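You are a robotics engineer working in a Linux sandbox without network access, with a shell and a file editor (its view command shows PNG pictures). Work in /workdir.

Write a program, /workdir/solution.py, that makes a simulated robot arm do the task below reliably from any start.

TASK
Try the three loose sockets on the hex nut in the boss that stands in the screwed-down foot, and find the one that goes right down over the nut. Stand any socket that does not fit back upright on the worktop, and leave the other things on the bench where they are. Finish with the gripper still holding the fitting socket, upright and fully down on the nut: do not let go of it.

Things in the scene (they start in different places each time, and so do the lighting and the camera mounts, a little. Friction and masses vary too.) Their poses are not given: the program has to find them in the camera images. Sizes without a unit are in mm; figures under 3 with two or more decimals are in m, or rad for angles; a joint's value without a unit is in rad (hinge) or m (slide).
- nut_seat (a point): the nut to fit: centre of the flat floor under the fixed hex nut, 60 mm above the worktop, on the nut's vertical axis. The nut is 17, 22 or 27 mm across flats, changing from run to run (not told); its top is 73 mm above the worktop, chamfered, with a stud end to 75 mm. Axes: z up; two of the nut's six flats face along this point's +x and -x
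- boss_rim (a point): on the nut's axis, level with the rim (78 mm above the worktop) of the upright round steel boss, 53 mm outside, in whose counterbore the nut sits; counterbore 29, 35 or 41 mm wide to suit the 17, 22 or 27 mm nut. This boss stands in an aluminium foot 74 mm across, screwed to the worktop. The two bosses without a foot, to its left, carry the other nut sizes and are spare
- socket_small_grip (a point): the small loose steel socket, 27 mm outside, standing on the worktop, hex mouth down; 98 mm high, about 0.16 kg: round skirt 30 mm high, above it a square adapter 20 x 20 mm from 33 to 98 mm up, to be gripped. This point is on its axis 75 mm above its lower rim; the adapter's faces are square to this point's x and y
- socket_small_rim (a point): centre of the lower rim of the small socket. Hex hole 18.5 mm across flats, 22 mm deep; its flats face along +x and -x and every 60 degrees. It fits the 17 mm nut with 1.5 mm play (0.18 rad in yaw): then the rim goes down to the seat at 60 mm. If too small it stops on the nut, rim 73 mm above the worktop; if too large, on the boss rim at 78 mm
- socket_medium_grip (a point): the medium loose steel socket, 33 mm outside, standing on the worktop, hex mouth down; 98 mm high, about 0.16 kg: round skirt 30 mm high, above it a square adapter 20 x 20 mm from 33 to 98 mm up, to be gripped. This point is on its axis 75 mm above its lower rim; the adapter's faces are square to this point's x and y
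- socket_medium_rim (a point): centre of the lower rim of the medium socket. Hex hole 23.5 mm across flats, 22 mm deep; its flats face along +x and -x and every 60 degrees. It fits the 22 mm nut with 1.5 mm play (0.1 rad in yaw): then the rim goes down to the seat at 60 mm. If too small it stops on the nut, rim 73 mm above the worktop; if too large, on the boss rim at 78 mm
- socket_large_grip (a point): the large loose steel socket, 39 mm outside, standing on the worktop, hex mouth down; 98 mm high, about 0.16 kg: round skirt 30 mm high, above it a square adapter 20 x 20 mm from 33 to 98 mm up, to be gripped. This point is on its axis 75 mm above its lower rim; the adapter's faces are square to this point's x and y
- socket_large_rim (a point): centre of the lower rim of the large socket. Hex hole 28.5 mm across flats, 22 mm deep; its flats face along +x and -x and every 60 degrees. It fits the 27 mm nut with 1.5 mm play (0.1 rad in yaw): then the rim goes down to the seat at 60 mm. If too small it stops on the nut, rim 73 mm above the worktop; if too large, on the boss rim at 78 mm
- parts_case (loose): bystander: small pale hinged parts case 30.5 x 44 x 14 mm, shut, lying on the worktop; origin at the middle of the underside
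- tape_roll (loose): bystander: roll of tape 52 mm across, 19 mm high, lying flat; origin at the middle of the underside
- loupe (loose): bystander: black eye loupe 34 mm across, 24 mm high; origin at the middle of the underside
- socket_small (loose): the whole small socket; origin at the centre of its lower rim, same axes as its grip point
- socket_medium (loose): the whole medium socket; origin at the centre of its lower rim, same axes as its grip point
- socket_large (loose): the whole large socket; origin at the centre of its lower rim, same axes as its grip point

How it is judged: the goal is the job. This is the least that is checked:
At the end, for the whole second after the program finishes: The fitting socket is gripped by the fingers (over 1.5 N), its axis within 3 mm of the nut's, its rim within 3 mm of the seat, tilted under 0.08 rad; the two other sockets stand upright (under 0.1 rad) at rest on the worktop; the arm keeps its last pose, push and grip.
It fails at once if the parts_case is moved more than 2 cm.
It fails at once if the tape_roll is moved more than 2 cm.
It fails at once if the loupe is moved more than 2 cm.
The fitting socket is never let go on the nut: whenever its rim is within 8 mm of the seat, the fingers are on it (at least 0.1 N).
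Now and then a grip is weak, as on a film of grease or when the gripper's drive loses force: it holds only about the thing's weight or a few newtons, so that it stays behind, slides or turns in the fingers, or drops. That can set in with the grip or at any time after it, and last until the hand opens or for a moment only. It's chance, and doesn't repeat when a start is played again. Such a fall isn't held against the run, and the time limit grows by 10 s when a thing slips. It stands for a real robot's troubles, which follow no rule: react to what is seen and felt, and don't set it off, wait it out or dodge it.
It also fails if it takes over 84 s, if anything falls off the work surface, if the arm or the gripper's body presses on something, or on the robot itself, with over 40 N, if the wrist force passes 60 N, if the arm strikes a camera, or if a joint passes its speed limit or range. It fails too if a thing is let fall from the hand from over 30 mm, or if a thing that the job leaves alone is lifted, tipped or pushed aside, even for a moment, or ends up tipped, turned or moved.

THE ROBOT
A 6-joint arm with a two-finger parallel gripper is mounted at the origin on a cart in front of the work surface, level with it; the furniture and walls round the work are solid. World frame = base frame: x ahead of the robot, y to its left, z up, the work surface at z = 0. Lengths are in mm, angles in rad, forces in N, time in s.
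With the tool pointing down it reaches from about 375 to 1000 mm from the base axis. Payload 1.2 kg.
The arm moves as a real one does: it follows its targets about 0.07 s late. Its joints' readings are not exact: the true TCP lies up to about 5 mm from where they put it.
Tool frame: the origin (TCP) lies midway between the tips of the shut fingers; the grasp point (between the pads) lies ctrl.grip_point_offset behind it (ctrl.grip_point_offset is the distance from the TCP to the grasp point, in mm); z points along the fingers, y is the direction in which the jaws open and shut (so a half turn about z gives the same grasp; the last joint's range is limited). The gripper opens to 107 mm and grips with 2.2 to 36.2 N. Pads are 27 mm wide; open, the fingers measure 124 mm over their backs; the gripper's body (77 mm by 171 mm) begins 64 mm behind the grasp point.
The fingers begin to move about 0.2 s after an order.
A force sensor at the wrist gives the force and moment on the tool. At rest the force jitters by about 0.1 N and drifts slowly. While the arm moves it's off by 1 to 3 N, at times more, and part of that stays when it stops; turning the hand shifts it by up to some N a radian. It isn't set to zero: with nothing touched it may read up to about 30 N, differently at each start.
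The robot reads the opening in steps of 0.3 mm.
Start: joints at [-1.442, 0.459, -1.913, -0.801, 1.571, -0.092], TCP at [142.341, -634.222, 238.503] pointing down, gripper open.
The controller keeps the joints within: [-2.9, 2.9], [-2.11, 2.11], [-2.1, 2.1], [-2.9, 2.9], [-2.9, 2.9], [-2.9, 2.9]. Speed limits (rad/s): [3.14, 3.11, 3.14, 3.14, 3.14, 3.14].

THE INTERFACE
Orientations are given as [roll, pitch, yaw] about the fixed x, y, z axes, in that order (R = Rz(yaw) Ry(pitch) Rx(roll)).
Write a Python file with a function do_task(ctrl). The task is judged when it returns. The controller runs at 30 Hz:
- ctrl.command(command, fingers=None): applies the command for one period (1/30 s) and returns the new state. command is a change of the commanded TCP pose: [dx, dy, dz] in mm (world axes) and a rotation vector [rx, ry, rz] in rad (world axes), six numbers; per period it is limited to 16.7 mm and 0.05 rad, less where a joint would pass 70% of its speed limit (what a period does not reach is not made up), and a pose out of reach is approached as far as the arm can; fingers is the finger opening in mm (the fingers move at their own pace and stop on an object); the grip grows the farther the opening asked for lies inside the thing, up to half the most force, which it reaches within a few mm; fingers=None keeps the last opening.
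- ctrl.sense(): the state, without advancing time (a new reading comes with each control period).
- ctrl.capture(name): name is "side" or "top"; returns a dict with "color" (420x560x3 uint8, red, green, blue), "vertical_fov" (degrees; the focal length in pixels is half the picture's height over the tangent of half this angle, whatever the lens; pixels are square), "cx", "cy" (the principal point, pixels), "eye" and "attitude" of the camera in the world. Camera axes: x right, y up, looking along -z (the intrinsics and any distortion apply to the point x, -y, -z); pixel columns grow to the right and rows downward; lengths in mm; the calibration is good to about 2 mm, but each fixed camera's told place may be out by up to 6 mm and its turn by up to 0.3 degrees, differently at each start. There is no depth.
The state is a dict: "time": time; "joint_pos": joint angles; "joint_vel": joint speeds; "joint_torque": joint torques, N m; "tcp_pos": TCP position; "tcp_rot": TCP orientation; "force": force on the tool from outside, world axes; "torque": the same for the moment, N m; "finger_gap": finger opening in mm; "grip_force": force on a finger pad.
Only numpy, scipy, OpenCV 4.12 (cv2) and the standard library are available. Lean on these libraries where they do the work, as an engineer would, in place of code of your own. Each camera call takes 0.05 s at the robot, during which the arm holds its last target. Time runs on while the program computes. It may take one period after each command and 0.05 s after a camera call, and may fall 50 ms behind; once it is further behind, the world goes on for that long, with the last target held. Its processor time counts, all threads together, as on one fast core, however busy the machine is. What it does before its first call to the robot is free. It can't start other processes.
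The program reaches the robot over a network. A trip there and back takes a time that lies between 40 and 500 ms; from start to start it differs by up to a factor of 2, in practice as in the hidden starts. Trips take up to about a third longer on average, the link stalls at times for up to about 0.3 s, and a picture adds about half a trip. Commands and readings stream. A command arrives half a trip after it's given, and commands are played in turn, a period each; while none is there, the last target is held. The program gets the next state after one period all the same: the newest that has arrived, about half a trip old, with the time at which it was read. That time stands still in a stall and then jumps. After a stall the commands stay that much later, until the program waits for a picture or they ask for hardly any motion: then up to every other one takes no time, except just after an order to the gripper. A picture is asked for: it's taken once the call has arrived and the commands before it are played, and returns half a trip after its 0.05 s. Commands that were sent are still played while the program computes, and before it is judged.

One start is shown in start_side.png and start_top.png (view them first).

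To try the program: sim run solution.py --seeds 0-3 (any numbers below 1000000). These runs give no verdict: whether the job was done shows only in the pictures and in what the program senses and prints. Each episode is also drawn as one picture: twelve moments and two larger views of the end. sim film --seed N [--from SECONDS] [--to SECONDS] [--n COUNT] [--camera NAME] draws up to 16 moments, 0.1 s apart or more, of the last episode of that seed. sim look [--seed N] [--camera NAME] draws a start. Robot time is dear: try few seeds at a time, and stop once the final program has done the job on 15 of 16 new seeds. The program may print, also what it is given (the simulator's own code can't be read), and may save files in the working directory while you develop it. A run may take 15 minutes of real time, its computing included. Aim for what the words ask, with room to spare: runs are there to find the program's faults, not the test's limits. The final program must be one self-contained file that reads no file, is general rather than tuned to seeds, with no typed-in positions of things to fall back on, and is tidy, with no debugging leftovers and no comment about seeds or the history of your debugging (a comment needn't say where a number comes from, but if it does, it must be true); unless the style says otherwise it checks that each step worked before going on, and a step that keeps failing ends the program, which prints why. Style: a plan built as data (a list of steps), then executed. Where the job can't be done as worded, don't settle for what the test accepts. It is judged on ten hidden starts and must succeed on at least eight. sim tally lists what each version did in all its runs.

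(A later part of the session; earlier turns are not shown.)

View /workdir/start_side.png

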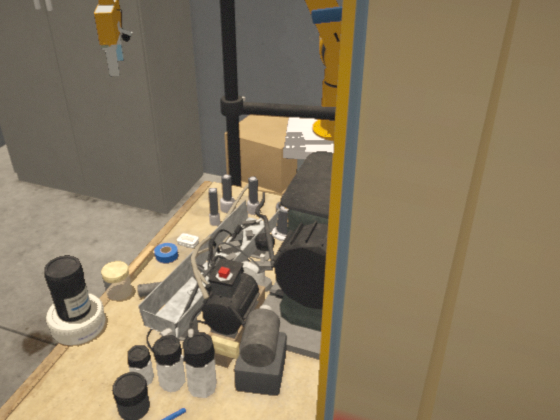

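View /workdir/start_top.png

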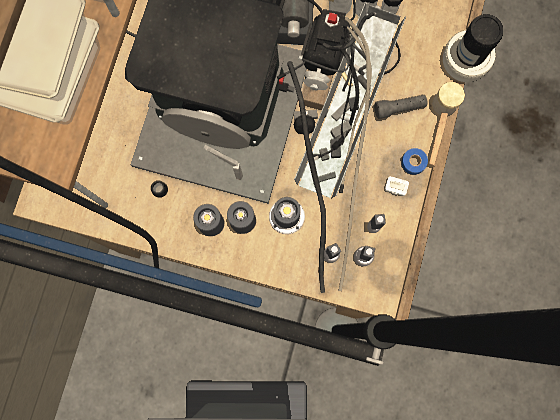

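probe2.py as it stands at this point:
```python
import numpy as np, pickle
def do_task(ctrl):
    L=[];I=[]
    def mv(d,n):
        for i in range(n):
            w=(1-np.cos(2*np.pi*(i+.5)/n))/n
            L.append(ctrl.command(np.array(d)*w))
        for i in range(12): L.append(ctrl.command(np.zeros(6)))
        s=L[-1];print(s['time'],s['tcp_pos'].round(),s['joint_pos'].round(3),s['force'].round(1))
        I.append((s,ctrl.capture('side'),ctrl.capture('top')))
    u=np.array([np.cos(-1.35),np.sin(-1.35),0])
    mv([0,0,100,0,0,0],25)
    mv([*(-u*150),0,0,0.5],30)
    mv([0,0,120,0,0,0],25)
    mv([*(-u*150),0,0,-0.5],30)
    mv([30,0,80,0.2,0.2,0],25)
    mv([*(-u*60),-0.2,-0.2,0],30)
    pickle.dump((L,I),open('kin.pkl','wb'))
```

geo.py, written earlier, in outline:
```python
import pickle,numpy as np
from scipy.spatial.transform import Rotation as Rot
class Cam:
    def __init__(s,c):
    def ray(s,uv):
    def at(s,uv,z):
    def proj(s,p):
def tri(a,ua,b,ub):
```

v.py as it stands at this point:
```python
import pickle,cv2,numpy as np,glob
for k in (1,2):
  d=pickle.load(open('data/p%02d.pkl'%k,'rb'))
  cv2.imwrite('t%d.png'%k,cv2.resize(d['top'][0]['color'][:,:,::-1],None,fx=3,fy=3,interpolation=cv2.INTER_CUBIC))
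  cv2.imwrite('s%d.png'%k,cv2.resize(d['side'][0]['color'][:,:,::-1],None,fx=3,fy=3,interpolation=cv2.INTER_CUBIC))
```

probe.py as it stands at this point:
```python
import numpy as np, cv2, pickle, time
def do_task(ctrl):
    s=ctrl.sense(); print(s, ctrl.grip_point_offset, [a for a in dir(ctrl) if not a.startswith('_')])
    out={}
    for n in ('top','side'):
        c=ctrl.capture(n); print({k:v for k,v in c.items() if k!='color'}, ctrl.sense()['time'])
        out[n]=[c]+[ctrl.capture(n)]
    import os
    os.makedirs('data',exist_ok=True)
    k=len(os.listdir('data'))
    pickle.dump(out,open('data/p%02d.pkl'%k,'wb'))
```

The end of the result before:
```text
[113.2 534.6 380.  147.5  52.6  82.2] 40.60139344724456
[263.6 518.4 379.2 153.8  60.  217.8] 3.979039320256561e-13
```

```bash
cd /workdir; cat > probe2.py <<'E'
import numpy as np, pickle
from scipy.spatial.transform import Rotation as Rot
def do_task(ctrl):
    L=[];I=[]
    s=ctrl.sense(); P=[s['tcp_pos'].copy()]; R=[Rot.from_euler('xyz',s['tcp_rot'])]
    def pose(c):
        az,r,z,tilt,yaw=c
        return np.array([r*np.cos(az),r*np.sin(az),z]), Rot.from_euler('z',az)*Rot.from_euler('y',tilt)*Rot.from_euler('xyz',[np.pi,0,yaw])
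    C=[np.array([-1.35,650,238.,0,0])]
    def mv(c,n,cap=True):
        c0=C[0];c=np.array(c,float)
        for i in range(n):
            u=(1-np.cos(np.pi*(i+1)/n))/2
            p,r=pose(c0+(c-c0)*u)
            L.append(ctrl.command(np.r_[p-P[0],(r*R[0].inv()).as_rotvec()]));P[0]=p;R[0]=r
        C[0]=c
        if cap:
            for i in range(12): L.append(ctrl.command(np.zeros(6)))
            s=L[-1];print(s['time'],s['tcp_pos'].round(),s['joint_pos'].round(3),s['force'].round(1),s['joint_torque'].round(1))
            I.append((s,ctrl.capture('side'),ctrl.capture('top')))
    mv([-1.35,500,480,0,0],40,0)
    mv([-1.35,290,545,0,0],40,0)
    mv([-0.40,290,545,0,0],60)
    mv([-0.36,290,545,0,np.pi/2],60)
    mv([-0.36,400,545,0,np.pi/2],40)
    mv([-0.36,520,545,0,np.pi/2],40)
    pickle.dump((L,I),open('kin.pkl','wb'))
E
sim run probe2.py --seeds 1-1; cat > v2.py <<'E'
import pickle,cv2,numpy as np,sys
L,I=pickle.load(open(sys.argv[1],'rb'))
cv2.imwrite('o.png',cv2.resize(np.vstack([np.hstack([a['color'],b['color']]) for s,a,b in I])[:,:,::-1],None,fx=1.25,fy=1.25,interpolation=cv2.INTER_CUBIC))
E
python3 v2.py kin.pkl
```

View /workdir/o.png

```text
seed 1: ran (15.12 s)
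  peaks (forces smoothed over 0.04 s; joint_speed as a share of its limit): {'wrist_N': 0.84, 'joint_speed': 0.39}
  printed:
    4.9333 [ 267. -113.  545.] [-0.609 -0.495 -1.951  0.114  1.571 -0.209] [ 3.3 -9.7 -5.3] [-1.3  0.1 11.6 -1.7 -0.  -0.1]
    8.0917 [ 271. -103.  546.] [-0.571 -0.496 -1.95   0.116  1.572 -1.781] [ 0.  -6.8 -5.2] [ 1.   3.8 11.7 -1.7  0.1 -0.1]
    10.525 [ 375. -141.  545.] [-0.512 -0.268 -1.839  0.     1.572 -1.723] [-0.2 -6.4 -5.4] [ 1.  -5.7 11.6 -2.1 -0.   0.1]
    13.0083 [ 487. -184.  545.] [-0.477 -0.03  -1.65  -0.048  1.572 -1.688] [-0.1 -6.6 -5.7] [  1.  -12.5  11.5  -2.2  -0.1   0.1]
seed 1 drawn, picture: /workdir/pics/film_11_1.png
1 run
```

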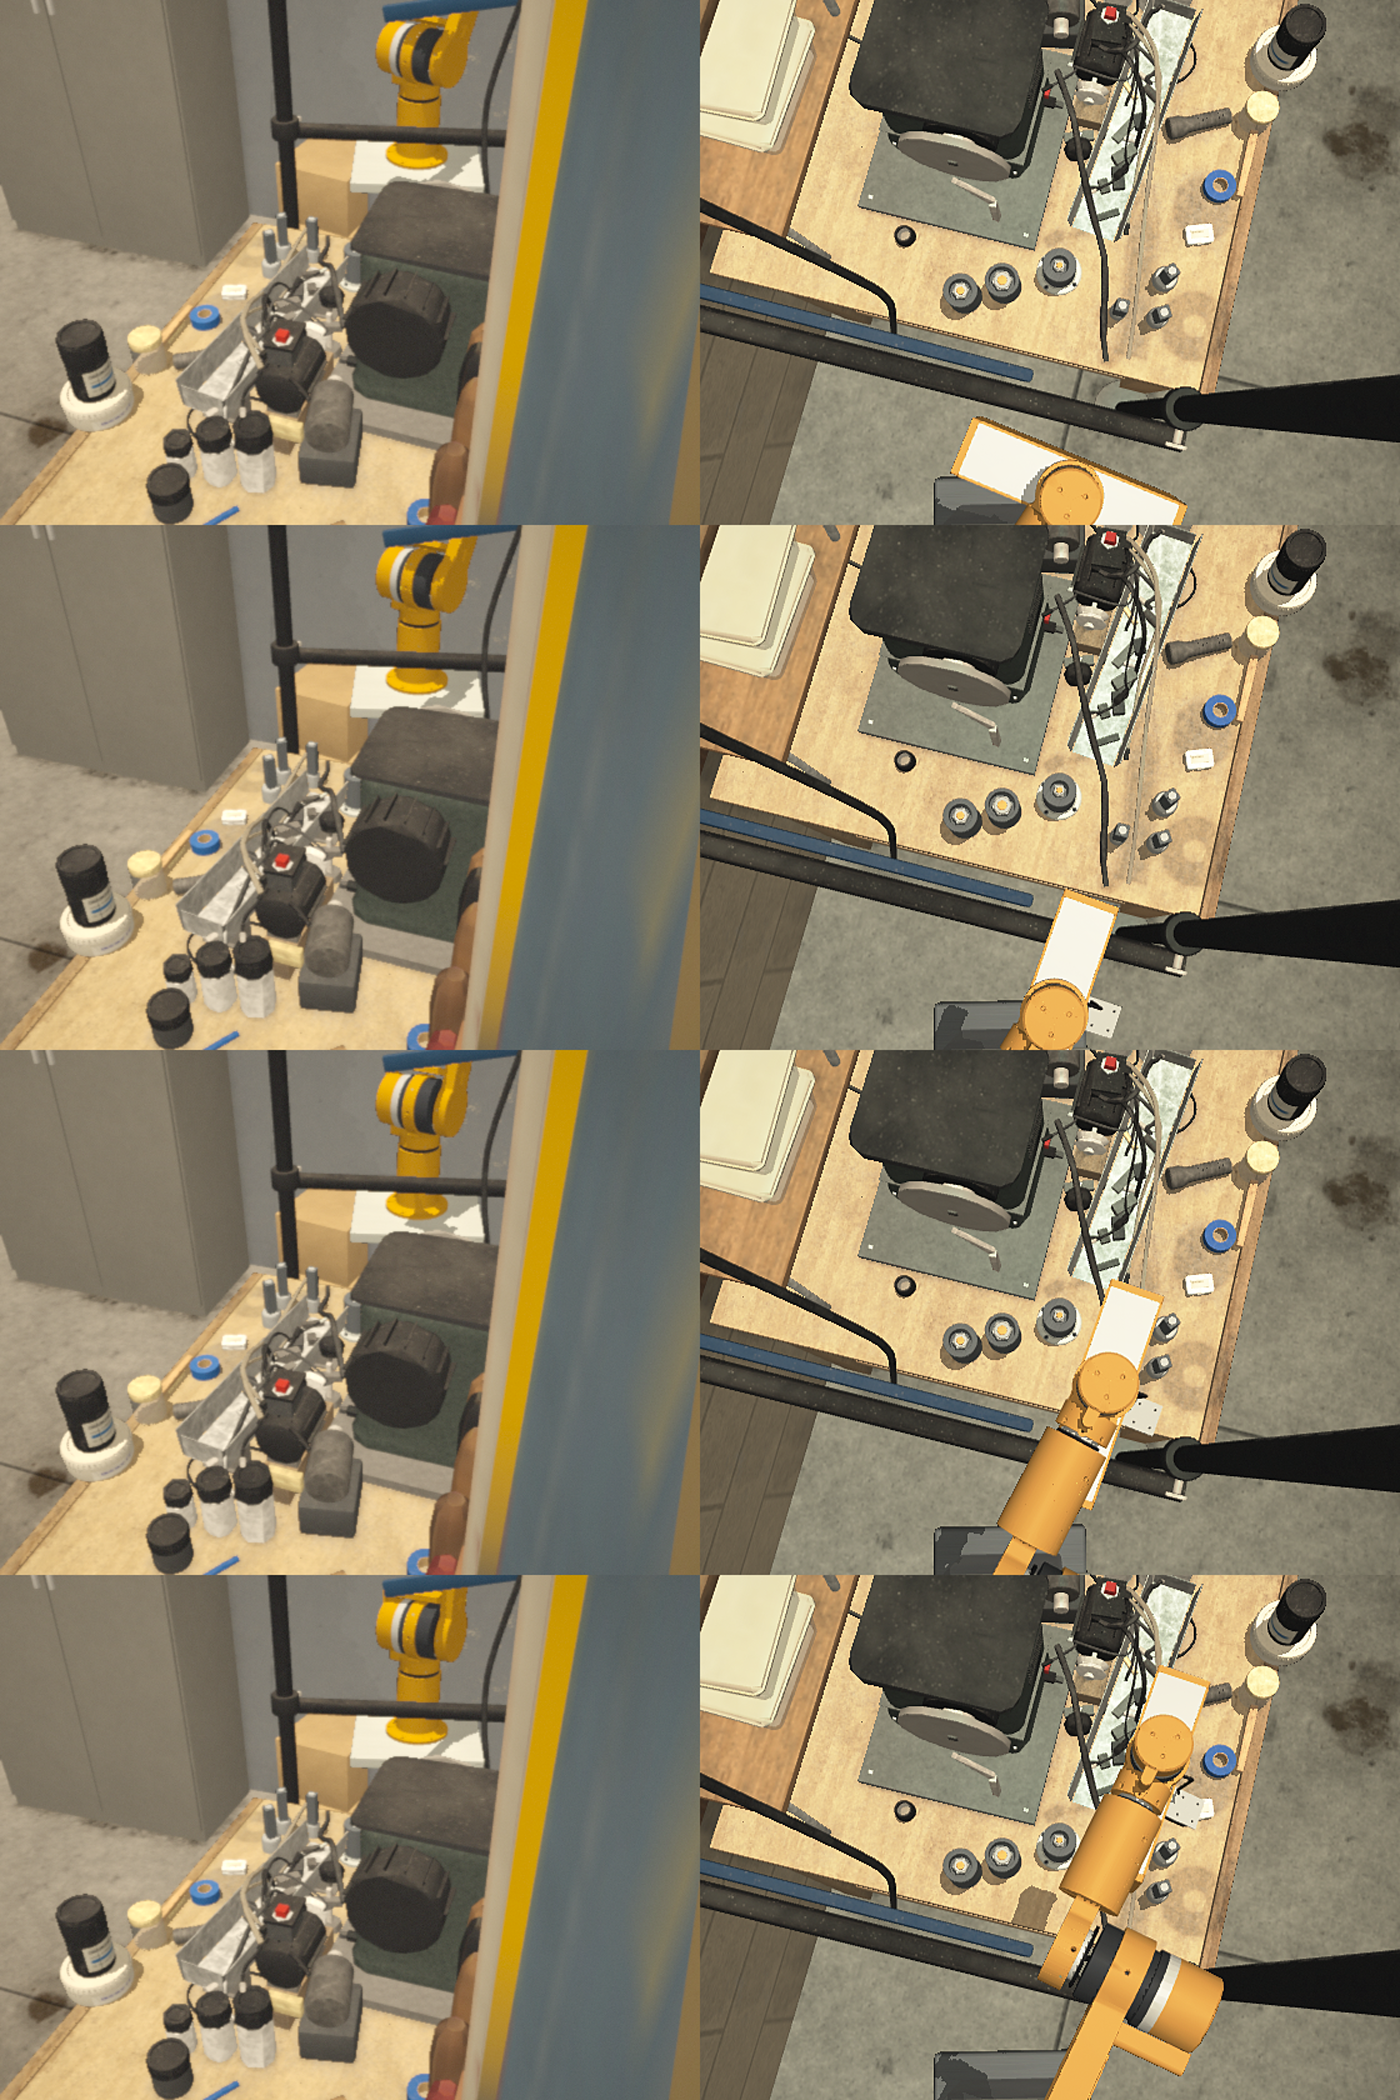

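```bash
cd /workdir; cat > v.py <<'E'
import pickle,cv2,numpy as np,glob
from geo import *
T=[];S=[]
for f in sorted(glob.glob('data/p0*.pkl'))[:6]:
    d=pickle.load(open(f,'rb')); c=Cam(d['top'][0]); u,v=c.proj([520,-210,50]).astype(int)
    T.append(cv2.resize(d['top'][0]['color'][v-42:v+38,u-65:u+60,::-1],None,fx=7,fy=7,interpolation=cv2.INTER_NEAREST))
    c=Cam(d['side'][0]); u,v=c.proj([520,-210,50]).astype(int)
    S.append(cv2.resize(d['side'][0]['color'][v-36:v+30,u-50:u+50,::-1],None,fx=8,fy=8,interpolation=cv2.INTER_NEAREST))
    print(d['top'][0]['eye'],np.std(d['top'][0]['color'].astype(float)-d['top'][1]['color'])/1.41)
g=lambda L:np.vstack([np.hstack(L[i:i+2]) for i in range(0,len(L),2)])
cv2.imwrite('t.png',g(T));cv2.imwrite('s.png',g(S))
E
python3 v.py
```

View /workdir/t.png

View /workdir/s.png

```text
[ 325.6128282   -87.82342474 1364.7806099 ] 0.5367800606251912
[ 311.6609811  -106.03858487 1389.16582908] 0.5418137386588947
[ 325.38905845  -98.51401929 1360.29685746] 0.5501805974741236
[ 326.91129142 -106.4647063  1384.08273398] 0.546034709041675
[ 327.57913219 -100.30729356 1356.89459675] 0.5539213865269587
[ 301.99825541 -100.12276492 1386.90279769] 0.5634738326711992
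```

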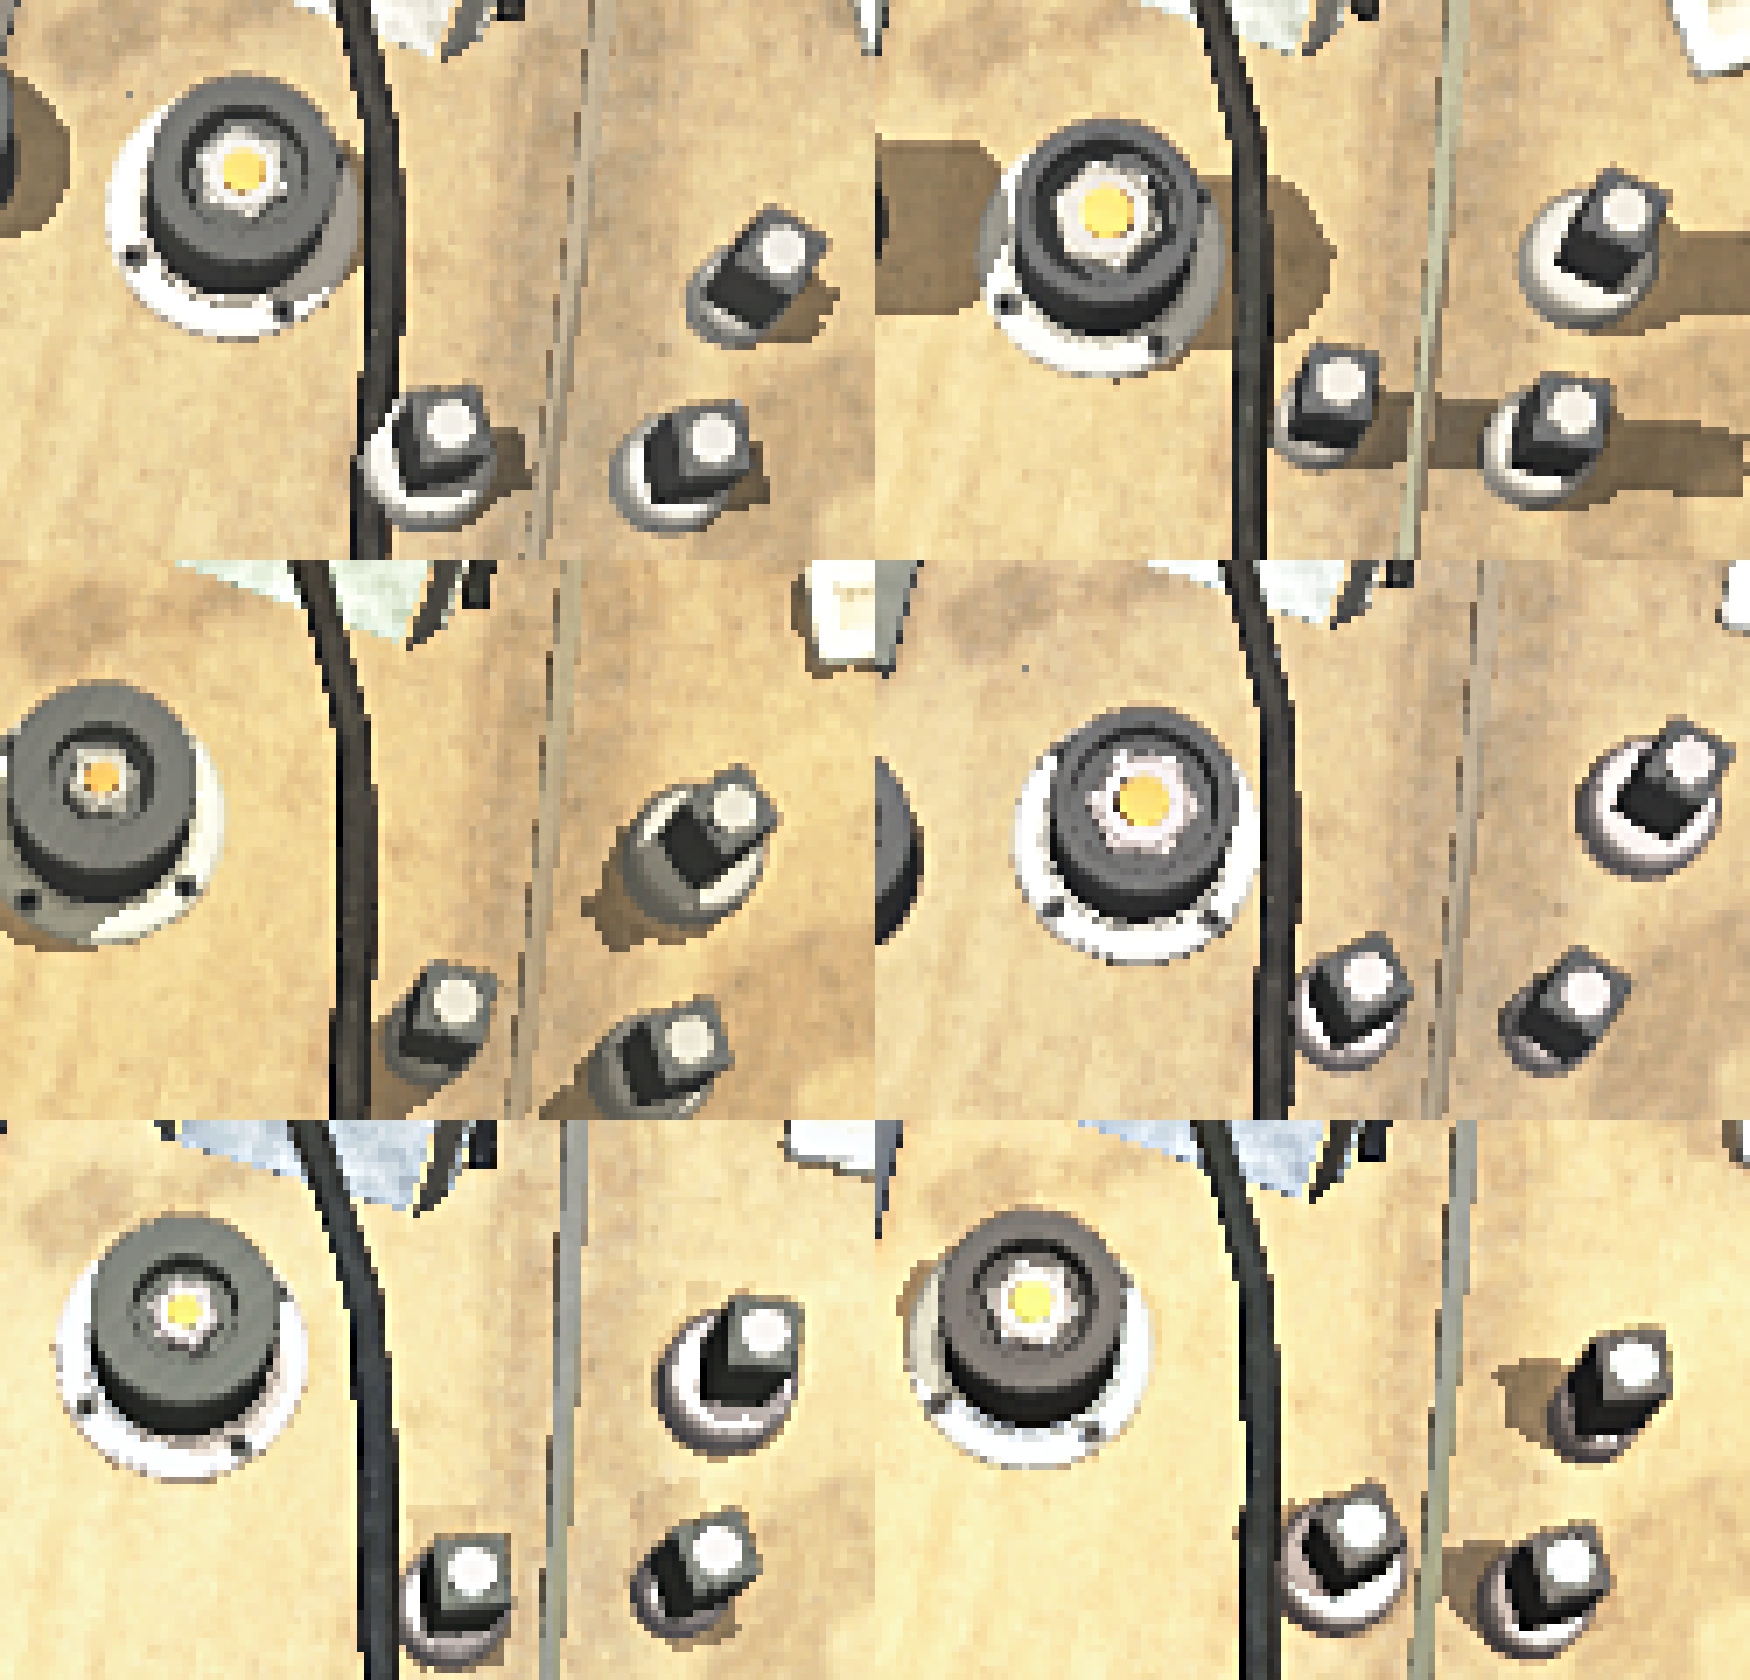

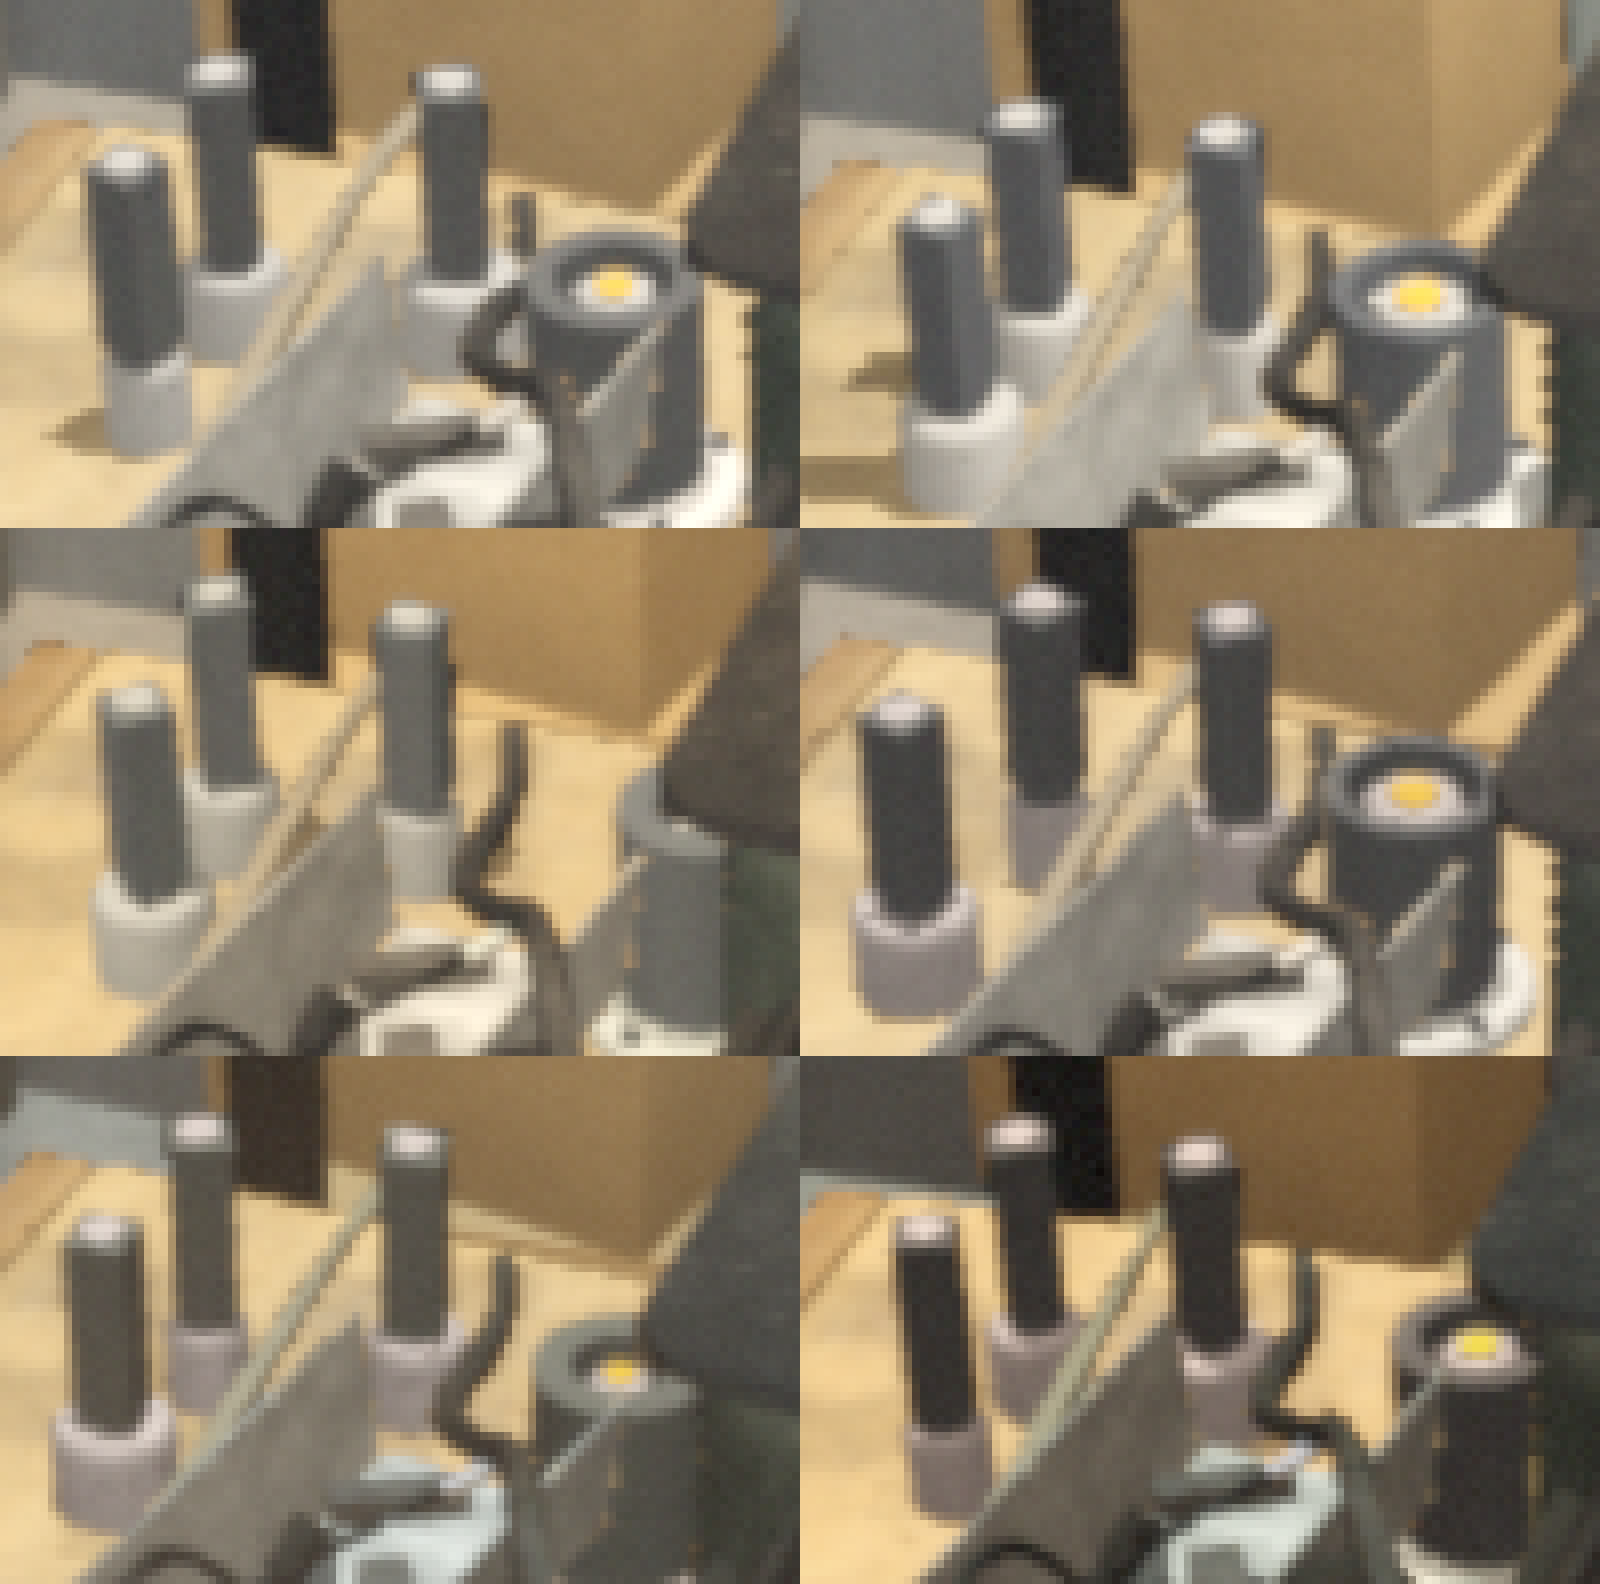

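```bash
cd /workdir; cat > probe.py <<'E'
import pickle
def do_task(ctrl):
    out={n:[ctrl.capture(n)] for n in ('top','side')}
    pickle.dump(out,open('data/q%d.pkl'%int(abs(out['top'][0]['eye'].sum())*1000),'wb'))
E
sim run probe.py --seeds 8-23 | tail -1
cat > vis.py <<'E'
import numpy as np, cv2, itertools
from scipy.optimize import least_squares
from scipy.spatial.transform import Rotation as Rot
SIZES=('small','medium','large')
SKIRT_R=dict(zip(SIZES,(13.5,16.5,19.5))); NUT_AF=dict(zip(SIZES,(17.,22.,27.))); BORE_R=dict(zip(SIZES,(14.5,17.5,20.5)))
class View:
    def __init__(self, shot):
        self.image = shot["color"].astype(np.float32)
        self.focal = self.image.shape[0] / 2 / np.tan(np.radians(shot["vertical_fov"]) / 2)
        self.centre = np.array([shot["cx"], shot["cy"]])
        self.eye = np.array(shot["eye"], float)
        self.axes = Rot.from_euler("xyz", shot["attitude"]).as_matrix() * [1, -1, -1]
    def project(self, points):
        local = (np.asarray(points, float) - self.eye) @ self.axes
        return local[..., :2] / local[..., 2:] * self.focal + self.centre
    def on_plane(self, pixels, z):
        flat = (np.asarray(pixels, float) - self.centre) / self.focal
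        rays = np.concatenate([flat, np.ones_like(flat[..., :1])], -1) @ self.axes.T
        return self.eye[:2] + rays[..., :2] * (z - self.eye[2]) / rays[..., 2:]
    def sample(self, xy, z):
        uv = self.project(np.concatenate([xy, np.full_like(xy[..., :1], z)], -1)).astype(np.float32)
        return cv2.remap(self.image, uv[..., 0], uv[..., 1], cv2.INTER_LINEAR, borderMode=cv2.BORDER_REPLICATE)
    def patch(self, point, radius):
        c=self.project(point); h=int(radius)+1
        uv=np.stack(np.meshgrid(*[np.arange(-h,h+1)]*2),-1).reshape(-1,2)+np.round(c).astype(int)
        uv=uv[np.linalg.norm(uv-c,axis=1)<=radius]
        return uv,self.image[uv[:,1],uv[:,0]]
def ring(r0,r1):
    h=int(r1)+1; d=np.hypot(*np.mgrid[-h:h+1,-h:h+1]); k=((d>=r0)&(d<=r1)).astype(np.float32); return k/k.sum()
def peaks(score,n,gap):
    score=score.copy();out=[]
    for _ in range(n):
        _,v,_,(u,w)=cv2.minMaxLoc(score); out.append((np.array([u,w],float),v)); cv2.circle(score,(u,w),gap,-1e9,-1)
    return out
def detect(v):
    im=v.image; px=v.focal/(v.eye[2]-85)
    grey=im.mean(2); warm=(im[...,0]-im[...,2])
    f=lambda a,r0,r1:cv2.filter2D(a,-1,ring(r0*px,r1*px))
    def worst(a,r,op,k=8):
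        a=cv2.blur(a,(2,2)) if 0 else a
        kern=(ring(r*px-.6,r*px+.6)>0).astype(np.uint8); return op(a,kern)
    blue=im[...,2]
    s=f(blue,0,5)-worst(blue,9.5,cv2.dilate)*.5-f(blue,8.5,11)*.5
    y=np.minimum(im[...,0],im[...,1]*1.2)-im[...,2]
    b=f(y,0,3.5)-f(np.abs(warm),15,25)*2-f(grey,21,25)*.5
    return peaks(s,5,int(25*px)),peaks(b,5,int(40*px))
if __name__=='__main__':
    import glob,pickle
    for fn in sorted(glob.glob('data/*.pkl')):
        v=View(pickle.load(open(fn,'rb'))['top'][0]); a,b=detect(v)
        print(fn[5:11],' '.join('%d,%d:%d'%(*v.on_plane(p,98),s) for p,s in a),'|',' '.join('%d,%d:%d'%(*v.on_plane(p,75),s) for p,s in b))
E
python3 vis.py
```

```text
16 run
p00.pk 525,-291:125 474,-271:123 478,-202:121 749,-237:68 790,-248:65 | 581,1:69 567,-58:68 550,-149:66 998,-304:19 1020,-257:13
p01.pk 534,-286:125 489,-206:119 478,-269:116 682,43:72 792,-244:72 | 538,-145:79 555,-55:63 565,7:62 1004,-307:17 900,-142:6
p02.pk 473,-202:106 461,-265:106 525,-279:103 740,-228:73 797,-161:68 | 516,-23:80 502,41:71 540,-109:70 886,-134:13 972,-167:1
p03.pk 473,-272:132 478,-213:130 537,-303:106 787,-249:84 746,-240:83 | 528,-154:84 521,2:72 524,-64:69 999,-312:18 893,-146:3
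p04.pk 470,-271:132 529,-290:128 471,-205:124 795,-168:80 739,-236:74 | 561,-47:69 574,16:55 551,-133:49 980,-305:28 1008,-256:26
p05.pk 523,-288:146 481,-210:142 469,-265:140 801,-169:81 744,-237:75 | 559,29:51 987,-303:40 557,-33:37 549,-121:34 1014,-256:29
p06.pk 478,-202:121 475,-262:119 534,-300:113 745,-235:84 805,-168:74 | 545,-117:70 563,37:66 554,-27:60 894,-141:25 764,-138:8
p07.pk 468,-266:137 478,-214:135 525,-301:129 804,-169:71 749,-238:66 | 547,-54:45 543,-145:43 547,10:40 1006,-307:27 893,-142:18
p08.pk 473,-202:106 461,-265:106 525,-279:103 740,-228:73 797,-161:68 | 516,-23:80 502,41:71 540,-109:70 886,-134:13 972,-167:1
q15472 474,-202:126 528,-283:124 472,-260:118 803,-165:80 784,-240:69 | 572,34:28 994,-299:27 1015,-251:18 893,-127:15 564,-28:15
q15556 470,-195:128 478,-265:128 529,-288:111 785,-237:72 647,177:57 | 549,-136:77 519,16:73 533,-46:72 1018,-247:31 1000,-299:24
q15595 466,-203:133 469,-269:133 523,-294:132 670,41:85 735,-235:82 | 538,-50:96 553,15:90 524,-138:86 1025,-260:34 991,-305:34
q15675 474,-262:122 473,-203:120 532,-283:113 743,-229:77 787,-239:72 | 553,-34:85 565,32:82 540,-121:79 1019,-250:37 999,-299:33
q15784 473,-204:120 479,-268:120 540,-291:116 792,-244:76 749,-235:59 | 567,37:56 563,-28:53 559,-119:36 987,-170:2 898,-141:-3
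q15788 534,-288:130 477,-266:129 477,-208:129 750,-233:89 793,-243:77 | 560,-122:82 578,31:65 573,-32:53 1007,-306:39 1026,-255:31
q15835 522,-298:136 472,-208:136 464,-275:131 743,-241:83 783,-250:77 | 543,-55:55 547,9:41 543,-144:40 988,-309:21 892,-147:13
q15841 474,-259:133 526,-282:130 481,-200:127 746,-226:77 788,-235:72 | 569,45:51 556,-22:51 544,-110:47 1023,-247:42 1000,-299:39
q15859 523,-298:141 471,-270:139 471,-211:138 802,-171:74 786,-248:73 | 536,-116:57 523,-28:41 511,34:40 1040,44:30 1003,-311:25
q15863 476,-205:124 522,-290:117 468,-272:108 797,-166:67 737,-232:67 | 548,-60:43 553,8:37 546,-148:37 884,-139:31 757,-136:11
q15885 535,-284:126 478,-267:123 484,-201:100 744,-233:87 786,-243:75 | 542,-23:56 552,43:42 998,-305:35 1020,-255:33 536,-114:30
q15969 470,-207:115 474,-270:115 531,-298:104 786,-250:74 678,36:74 | 560,-44:83 573,20:77 549,-133:75 891,-147:13 999,-311:12
q16014 473,-203:117 525,-285:116 464,-262:109 917,-465:70 745,-234:69 | 555,-145:37 575,8:36 568,-56:33 990,-300:8 894,-141:1
q16081 481,-199:116 471,-258:115 536,-291:111 749,-230:91 811,-163:76 | 554,-127:59 581,28:46 572,-39:44 1010,-301:24 1029,-252:20
q16143 520,-297:127 480,-210:125 468,-267:122 803,-171:75 747,-239:73 | 520,0:56 538,-155:44 529,-62:35 998,-311:33 1034,-263:30
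q16229 477,-214:105 461,-278:97 530,-300:91 920,-475:67 787,-252:66 | 534,-141:77 527,12:67 532,-53:67 1003,-312:14 891,-147:10
```

```bash
cd /workdir; rm data/p08.pkl; cat > vis2.py <<'E'
from vis import *
import glob,pickle,time
def soft(d,w=1.0): return 0.5-0.5*np.tanh(d/w)
def layered(masks):
    free=np.ones_like(masks[0]);cols=[]
    for m in masks: cols.append(free*m); free=free*(1-m)
    return np.stack(cols+[free],1)
def paint(cover,values):
    c=np.linalg.solve(cover.T@cover+1e-3*np.eye(cover.shape[1]),cover.T@values); return cover@c
def swept_circle(a,b,r):
    d=b-a; t=np.clip(-(a*d).sum(1)/(d*d).sum(1),0,1); return np.linalg.norm(a+t[:,None]*d,axis=1)-r
def socket_cover(planes,x,y,yaw,rs):
    low,sh,foot,top=planes-[x,y]
    E=np.array([[np.cos(yaw),-np.sin(yaw)],[np.sin(yaw),np.cos(yaw)]])
    t=top@E; f=foot@E; s=(f-t).mean(0); mid=(t+f)/2
    n=np.array([-s[1],s[0]])/np.linalg.norm(s)
    body=np.maximum((np.abs(mid)-10-np.abs(s)/2).max(1),np.abs(mid@n)-10*np.abs(n).sum())
    corner=-10*np.sign(s)
    side=soft((t-corner)@n)
    return layered([soft(np.linalg.norm(top,axis=1)-7.3),soft(np.abs(t).max(1)-10),soft(body)*side,soft(body),soft(np.linalg.norm(sh,axis=1)-rs+1),soft(swept_circle(low,sh,rs))])
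def fit_socket(v,xy):
    uv,rgb=v.patch([*xy,45],27*v.focal/(v.eye[2]-45))
    planes=np.array([v.on_plane(uv,z) for z in (0,30,33,98)])
    vals=np.c_[rgb.mean(1),2*(rgb[:,0]-rgb[:,2])]
    def res(p,rs):
        c=socket_cover(planes,*p,rs); return (paint(c,vals)-vals).ravel()
    y0=min(np.arange(8)*np.pi/16,key=lambda a:np.abs(res([*xy,a],16.5)).sum())
    r=least_squares(lambda p:res(p[:3],p[3]),[*xy,y0,16.5],loss='soft_l1',f_scale=10,x_scale=[1,1,.1,1],xtol=1e-5,ftol=1e-4,max_nfev=20)
    return r.x,r.cost/len(uv),uv,paint(socket_cover(planes,*r.x),rgb)
def nut_cover(planes,x,y,yaw,size):
    seat,mid,nut,stud,rim=planes-[x,y]; af=NUT_AF[size]
    a=yaw+np.arange(3)*np.pi/3; N=np.array([np.cos(a),np.sin(a)]); r=lambda p:np.linalg.norm(p,axis=1)
    hexa=lambda p:np.abs(p@N).max(1)-af/2
    return layered([soft(BORE_R[size]-r(rim)),soft(r(stud)-af*.27),soft(r(nut)-af*.42),soft(hexa(nut)),soft(np.minimum(hexa(mid),hexa(seat))),soft(r(seat)-BORE_R[size])])
def fit_nut(v,xy):
    uv,rgb=v.patch([*xy,76],23.5*v.focal/(v.eye[2]-76))
    planes=np.array([v.on_plane(uv,z) for z in (60,66,72,75,78)])
    vals=np.c_[rgb.mean(1),(rgb[:,0]-rgb[:,2])]
    out=[]
    for size in SIZES:
        def res(p):
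            c=nut_cover(planes,*p,size); return (paint(c,vals)-vals).ravel()
        y0=min(np.arange(6)*np.pi/18,key=lambda a:np.abs(res([*xy,a])).sum())
        r=least_squares(res,[*xy,y0],loss='soft_l1',f_scale=20,x_scale=[1,1,.1],xtol=1e-5,ftol=1e-4,max_nfev=20)
        out.append((r.cost/len(uv),size,r.x,uv,paint(nut_cover(planes,*r.x,size),rgb)))
    return sorted(out,key=lambda o:o[0])
def studs(v):
    im=v.image; px=v.focal/(v.eye[2]-85); f=lambda a,r0,r1:cv2.filter2D(a,-1,ring(r0*px,r1*px))
    sat=(im.max(2)-im.min(2))/(im.max(2)+20); yel=(np.minimum(im[...,0],im[...,1])-im[...,2])/255
    b=f(yel,0,3.5)-f(sat,9,25)*2+(f(im[...,0],0,8)-f(im[...,0],17,25))/255
    return peaks(b,5,int(40*px))
if __name__=='__main__':
  rows=[]
  for fn in sorted(glob.glob('data/*.pkl')):
    v=View(pickle.load(open(fn,'rb'))['top'][0]); a,_=detect(v); b=studs(v); t=time.time()
    M=v.image.copy();cs=[];txt=''
    for p,s in a[:3]:
        x,c,uv,m=fit_socket(v,v.on_plane(p,98)); M[uv[:,1],uv[:,0]]=m; cs.append(uv.mean(0))
        txt+='(%d %d %3d r%.1f c%d) '%(x[0],x[1],(np.degrees(x[2])+45)%90-45,x[3],c)
    xy=min([v.on_plane(p,75) for p,s in b[:3]],key=lambda p:p[1]); o=fit_nut(v,xy);uv=o[0][3];M[uv[:,1],uv[:,0]]=o[0][4];cs.append(uv.mean(0))
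    print(fn[5:10],txt,o[0][1][:1],o[0][2][:2].round(),'%d'%((np.degrees(o[0][2][2])+30)%60-30),[int(k[0]) for k in o],'%.2f %.2f'%(b[2][1],b[3][1]),'%.2fs'%(time.time()-t))
    rows.append(np.hstack([I[int(c[1])-15:int(c[1])+16,int(c[0])-15:int(c[0])+16] for c in cs for I in (v.image,M)]))
  cv2.imwrite('o.png',cv2.resize(np.vstack(rows[:8]).clip(0,255).astype(np.uint8)[...,::-1],None,fx=7,fy=7,interpolation=cv2.INTER_NEAREST))
E
OMP_NUM_THREADS=1 python3 vis2.py
```

View /workdir/o.png

```text
p00.p (526 -292 -34 r18.0 c320) (475 -272   9 r16.3 c231) (479 -201  10 r19.7 c526)  m [ 553. -148.] -20 [124, 245, 245] 0.83 0.52 0.11s
p01.p (534 -287 -25 r19.0 c339) (489 -206 -13 r18.2 c700) (479 -270 -11 r16.5 c447)  l [ 543. -145.] -17 [225, 370, 391] 0.83 0.53 0.13s
p02.p (474 -202 -18 r13.1 c542) (462 -264  19 r16.5 c226) (524 -279  37 r19.2 c249)  s [ 541. -110.] 4 [103, 187, 218] 0.66 0.51 0.09s
p03.p (474 -271 -37 r15.9 c212) (479 -212  27 r16.2 c515) (538 -302 -35 r18.9 c223)  l [ 533. -154.] -5 [192, 309, 339] 0.85 0.52 0.17s
p04.p (471 -271  19 r17.0 c262) (529 -289 -17 r18.8 c248) (471 -205  -4 r16.1 c635)  s [ 552. -136.] -18 [71, 205, 237] 0.76 0.55 0.13s
p05.p (524 -288   9 r13.3 c333) (482 -210  22 r19.0 c590) (470 -266  18 r16.3 c345)  m [ 553. -124.] -12 [158, 286, 310] 0.75 0.59 0.13s
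p06.p (480 -200   0 r19.0 c491) (475 -262 -30 r15.9 c283) (534 -301   4 r19.2 c244)  l [ 551. -119.] -14 [141, 293, 297] 0.86 0.47 0.18s
p07.p (468 -267   9 r13.3 c172) (479 -214  18 r16.1 c404) (525 -301 -28 r19.2 c205)  l [ 547. -146.] -10 [162, 268, 286] 0.70 0.49 0.11s
q1547 (475 -203  20 r19.5 c464) (528 -283  36 r13.4 c218) (472 -260  22 r16.4 c237)  m [ 550. -120.] -17 [118, 246, 246] 0.59 0.51 0.15s
q1555 (472 -195 -29 r21.0 c540) (478 -265  31 r18.2 c395) (530 -289 -35 r16.3 c392)  l [ 553. -137.] 2 [199, 285, 321] 0.82 0.48 0.17s
q1559 (466 -204   3 r17.2 c472) (469 -269 -25 r13.0 c250) (522 -295 -27 r19.1 c259)  m [ 526. -138.] -15 [104, 246, 265] 0.84 0.56 0.12s
q1567 (476 -261   8 r18.9 c219) (473 -203  29 r15.7 c525) (532 -283 -26 r12.8 c170)  m [ 543. -122.] -18 [106, 210, 233] 0.78 0.48 0.15s
q1578 (474 -204  33 r16.1 c434) (481 -267 -29 r19.4 c239) (541 -291  24 r17.8 c225)  s [ 560. -120.] -16 [63, 144, 189] 0.74 0.47 0.10s
q1578 (533 -288   4 r19.0 c256) (479 -266 -12 r16.3 c253) (477 -210   9 r13.1 c556)  l [ 565. -124.] -14 [267, 423, 608] 0.82 0.57 0.12s
q1583 (523 -298  16 r19.3 c263) (477 -204   4 r21.2 c554) (463 -275 -28 r16.3 c236)  s [ 544. -145.] -14 [95, 214, 258] 0.78 0.52 0.12s
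q1584 (474 -259 -10 r19.4 c348) (526 -281 -31 r17.9 c342) (482 -200  21 r16.4 c545)  s [ 546. -111.] -18 [84, 166, 189] 0.71 0.50 0.14s
q1585 (523 -298  35 r17.6 c303) (472 -270 -34 r16.1 c240) (472 -211   7 r18.8 c609)  l [ 539. -118.] -2 [161, 314, 367] 0.72 0.45 0.10s
q1586 (476 -205 -12 r19.6 c443) (522 -290 -26 r13.3 c241) (467 -272  34 r16.4 c235)  m [ 549. -150.] -11 [103, 174, 214] 0.58 0.40 0.13s
q1588 (536 -283 -12 r19.2 c260) (478 -268  18 r13.2 c284) (484 -201 -27 r16.3 c600)  s [ 538. -114.] -17 [78, 192, 231] 0.79 0.60 0.15s
q1596 (470 -207 -30 r13.5 c553) (475 -271   8 r19.1 c250) (532 -297  33 r16.0 c282)  m [ 552. -135.] -17 [93, 219, 238] 0.70 0.48 0.14s
q1601 (474 -203  12 r19.4 c431) (526 -284 -18 r16.4 c270) (466 -261  26 r13.4 c258)  l [ 559. -149.] -15 [160, 250, 255] 0.58 0.48 0.13s
q1608 (484 -195 -19 r20.4 c454) (471 -258  -6 r13.6 c301) (537 -290  -6 r19.3 c235)  l [ 559. -127.] -18 [172, 294, 309] 0.67 0.49 0.13s
q1614 (520 -296 -26 r16.8 c275) (482 -210  -4 r16.3 c659) (468 -267   6 r19.3 c221)  m [ 540. -153.] -2 [107, 247, 267] 0.78 0.56 0.10s
q1622 (478 -214  28 r19.2 c399) (463 -277  16 r16.7 c241) (531 -299   0 r14.3 c256)  l [ 537. -145.] -6 [159, 308, 338] 0.68 0.49 0.10s
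```

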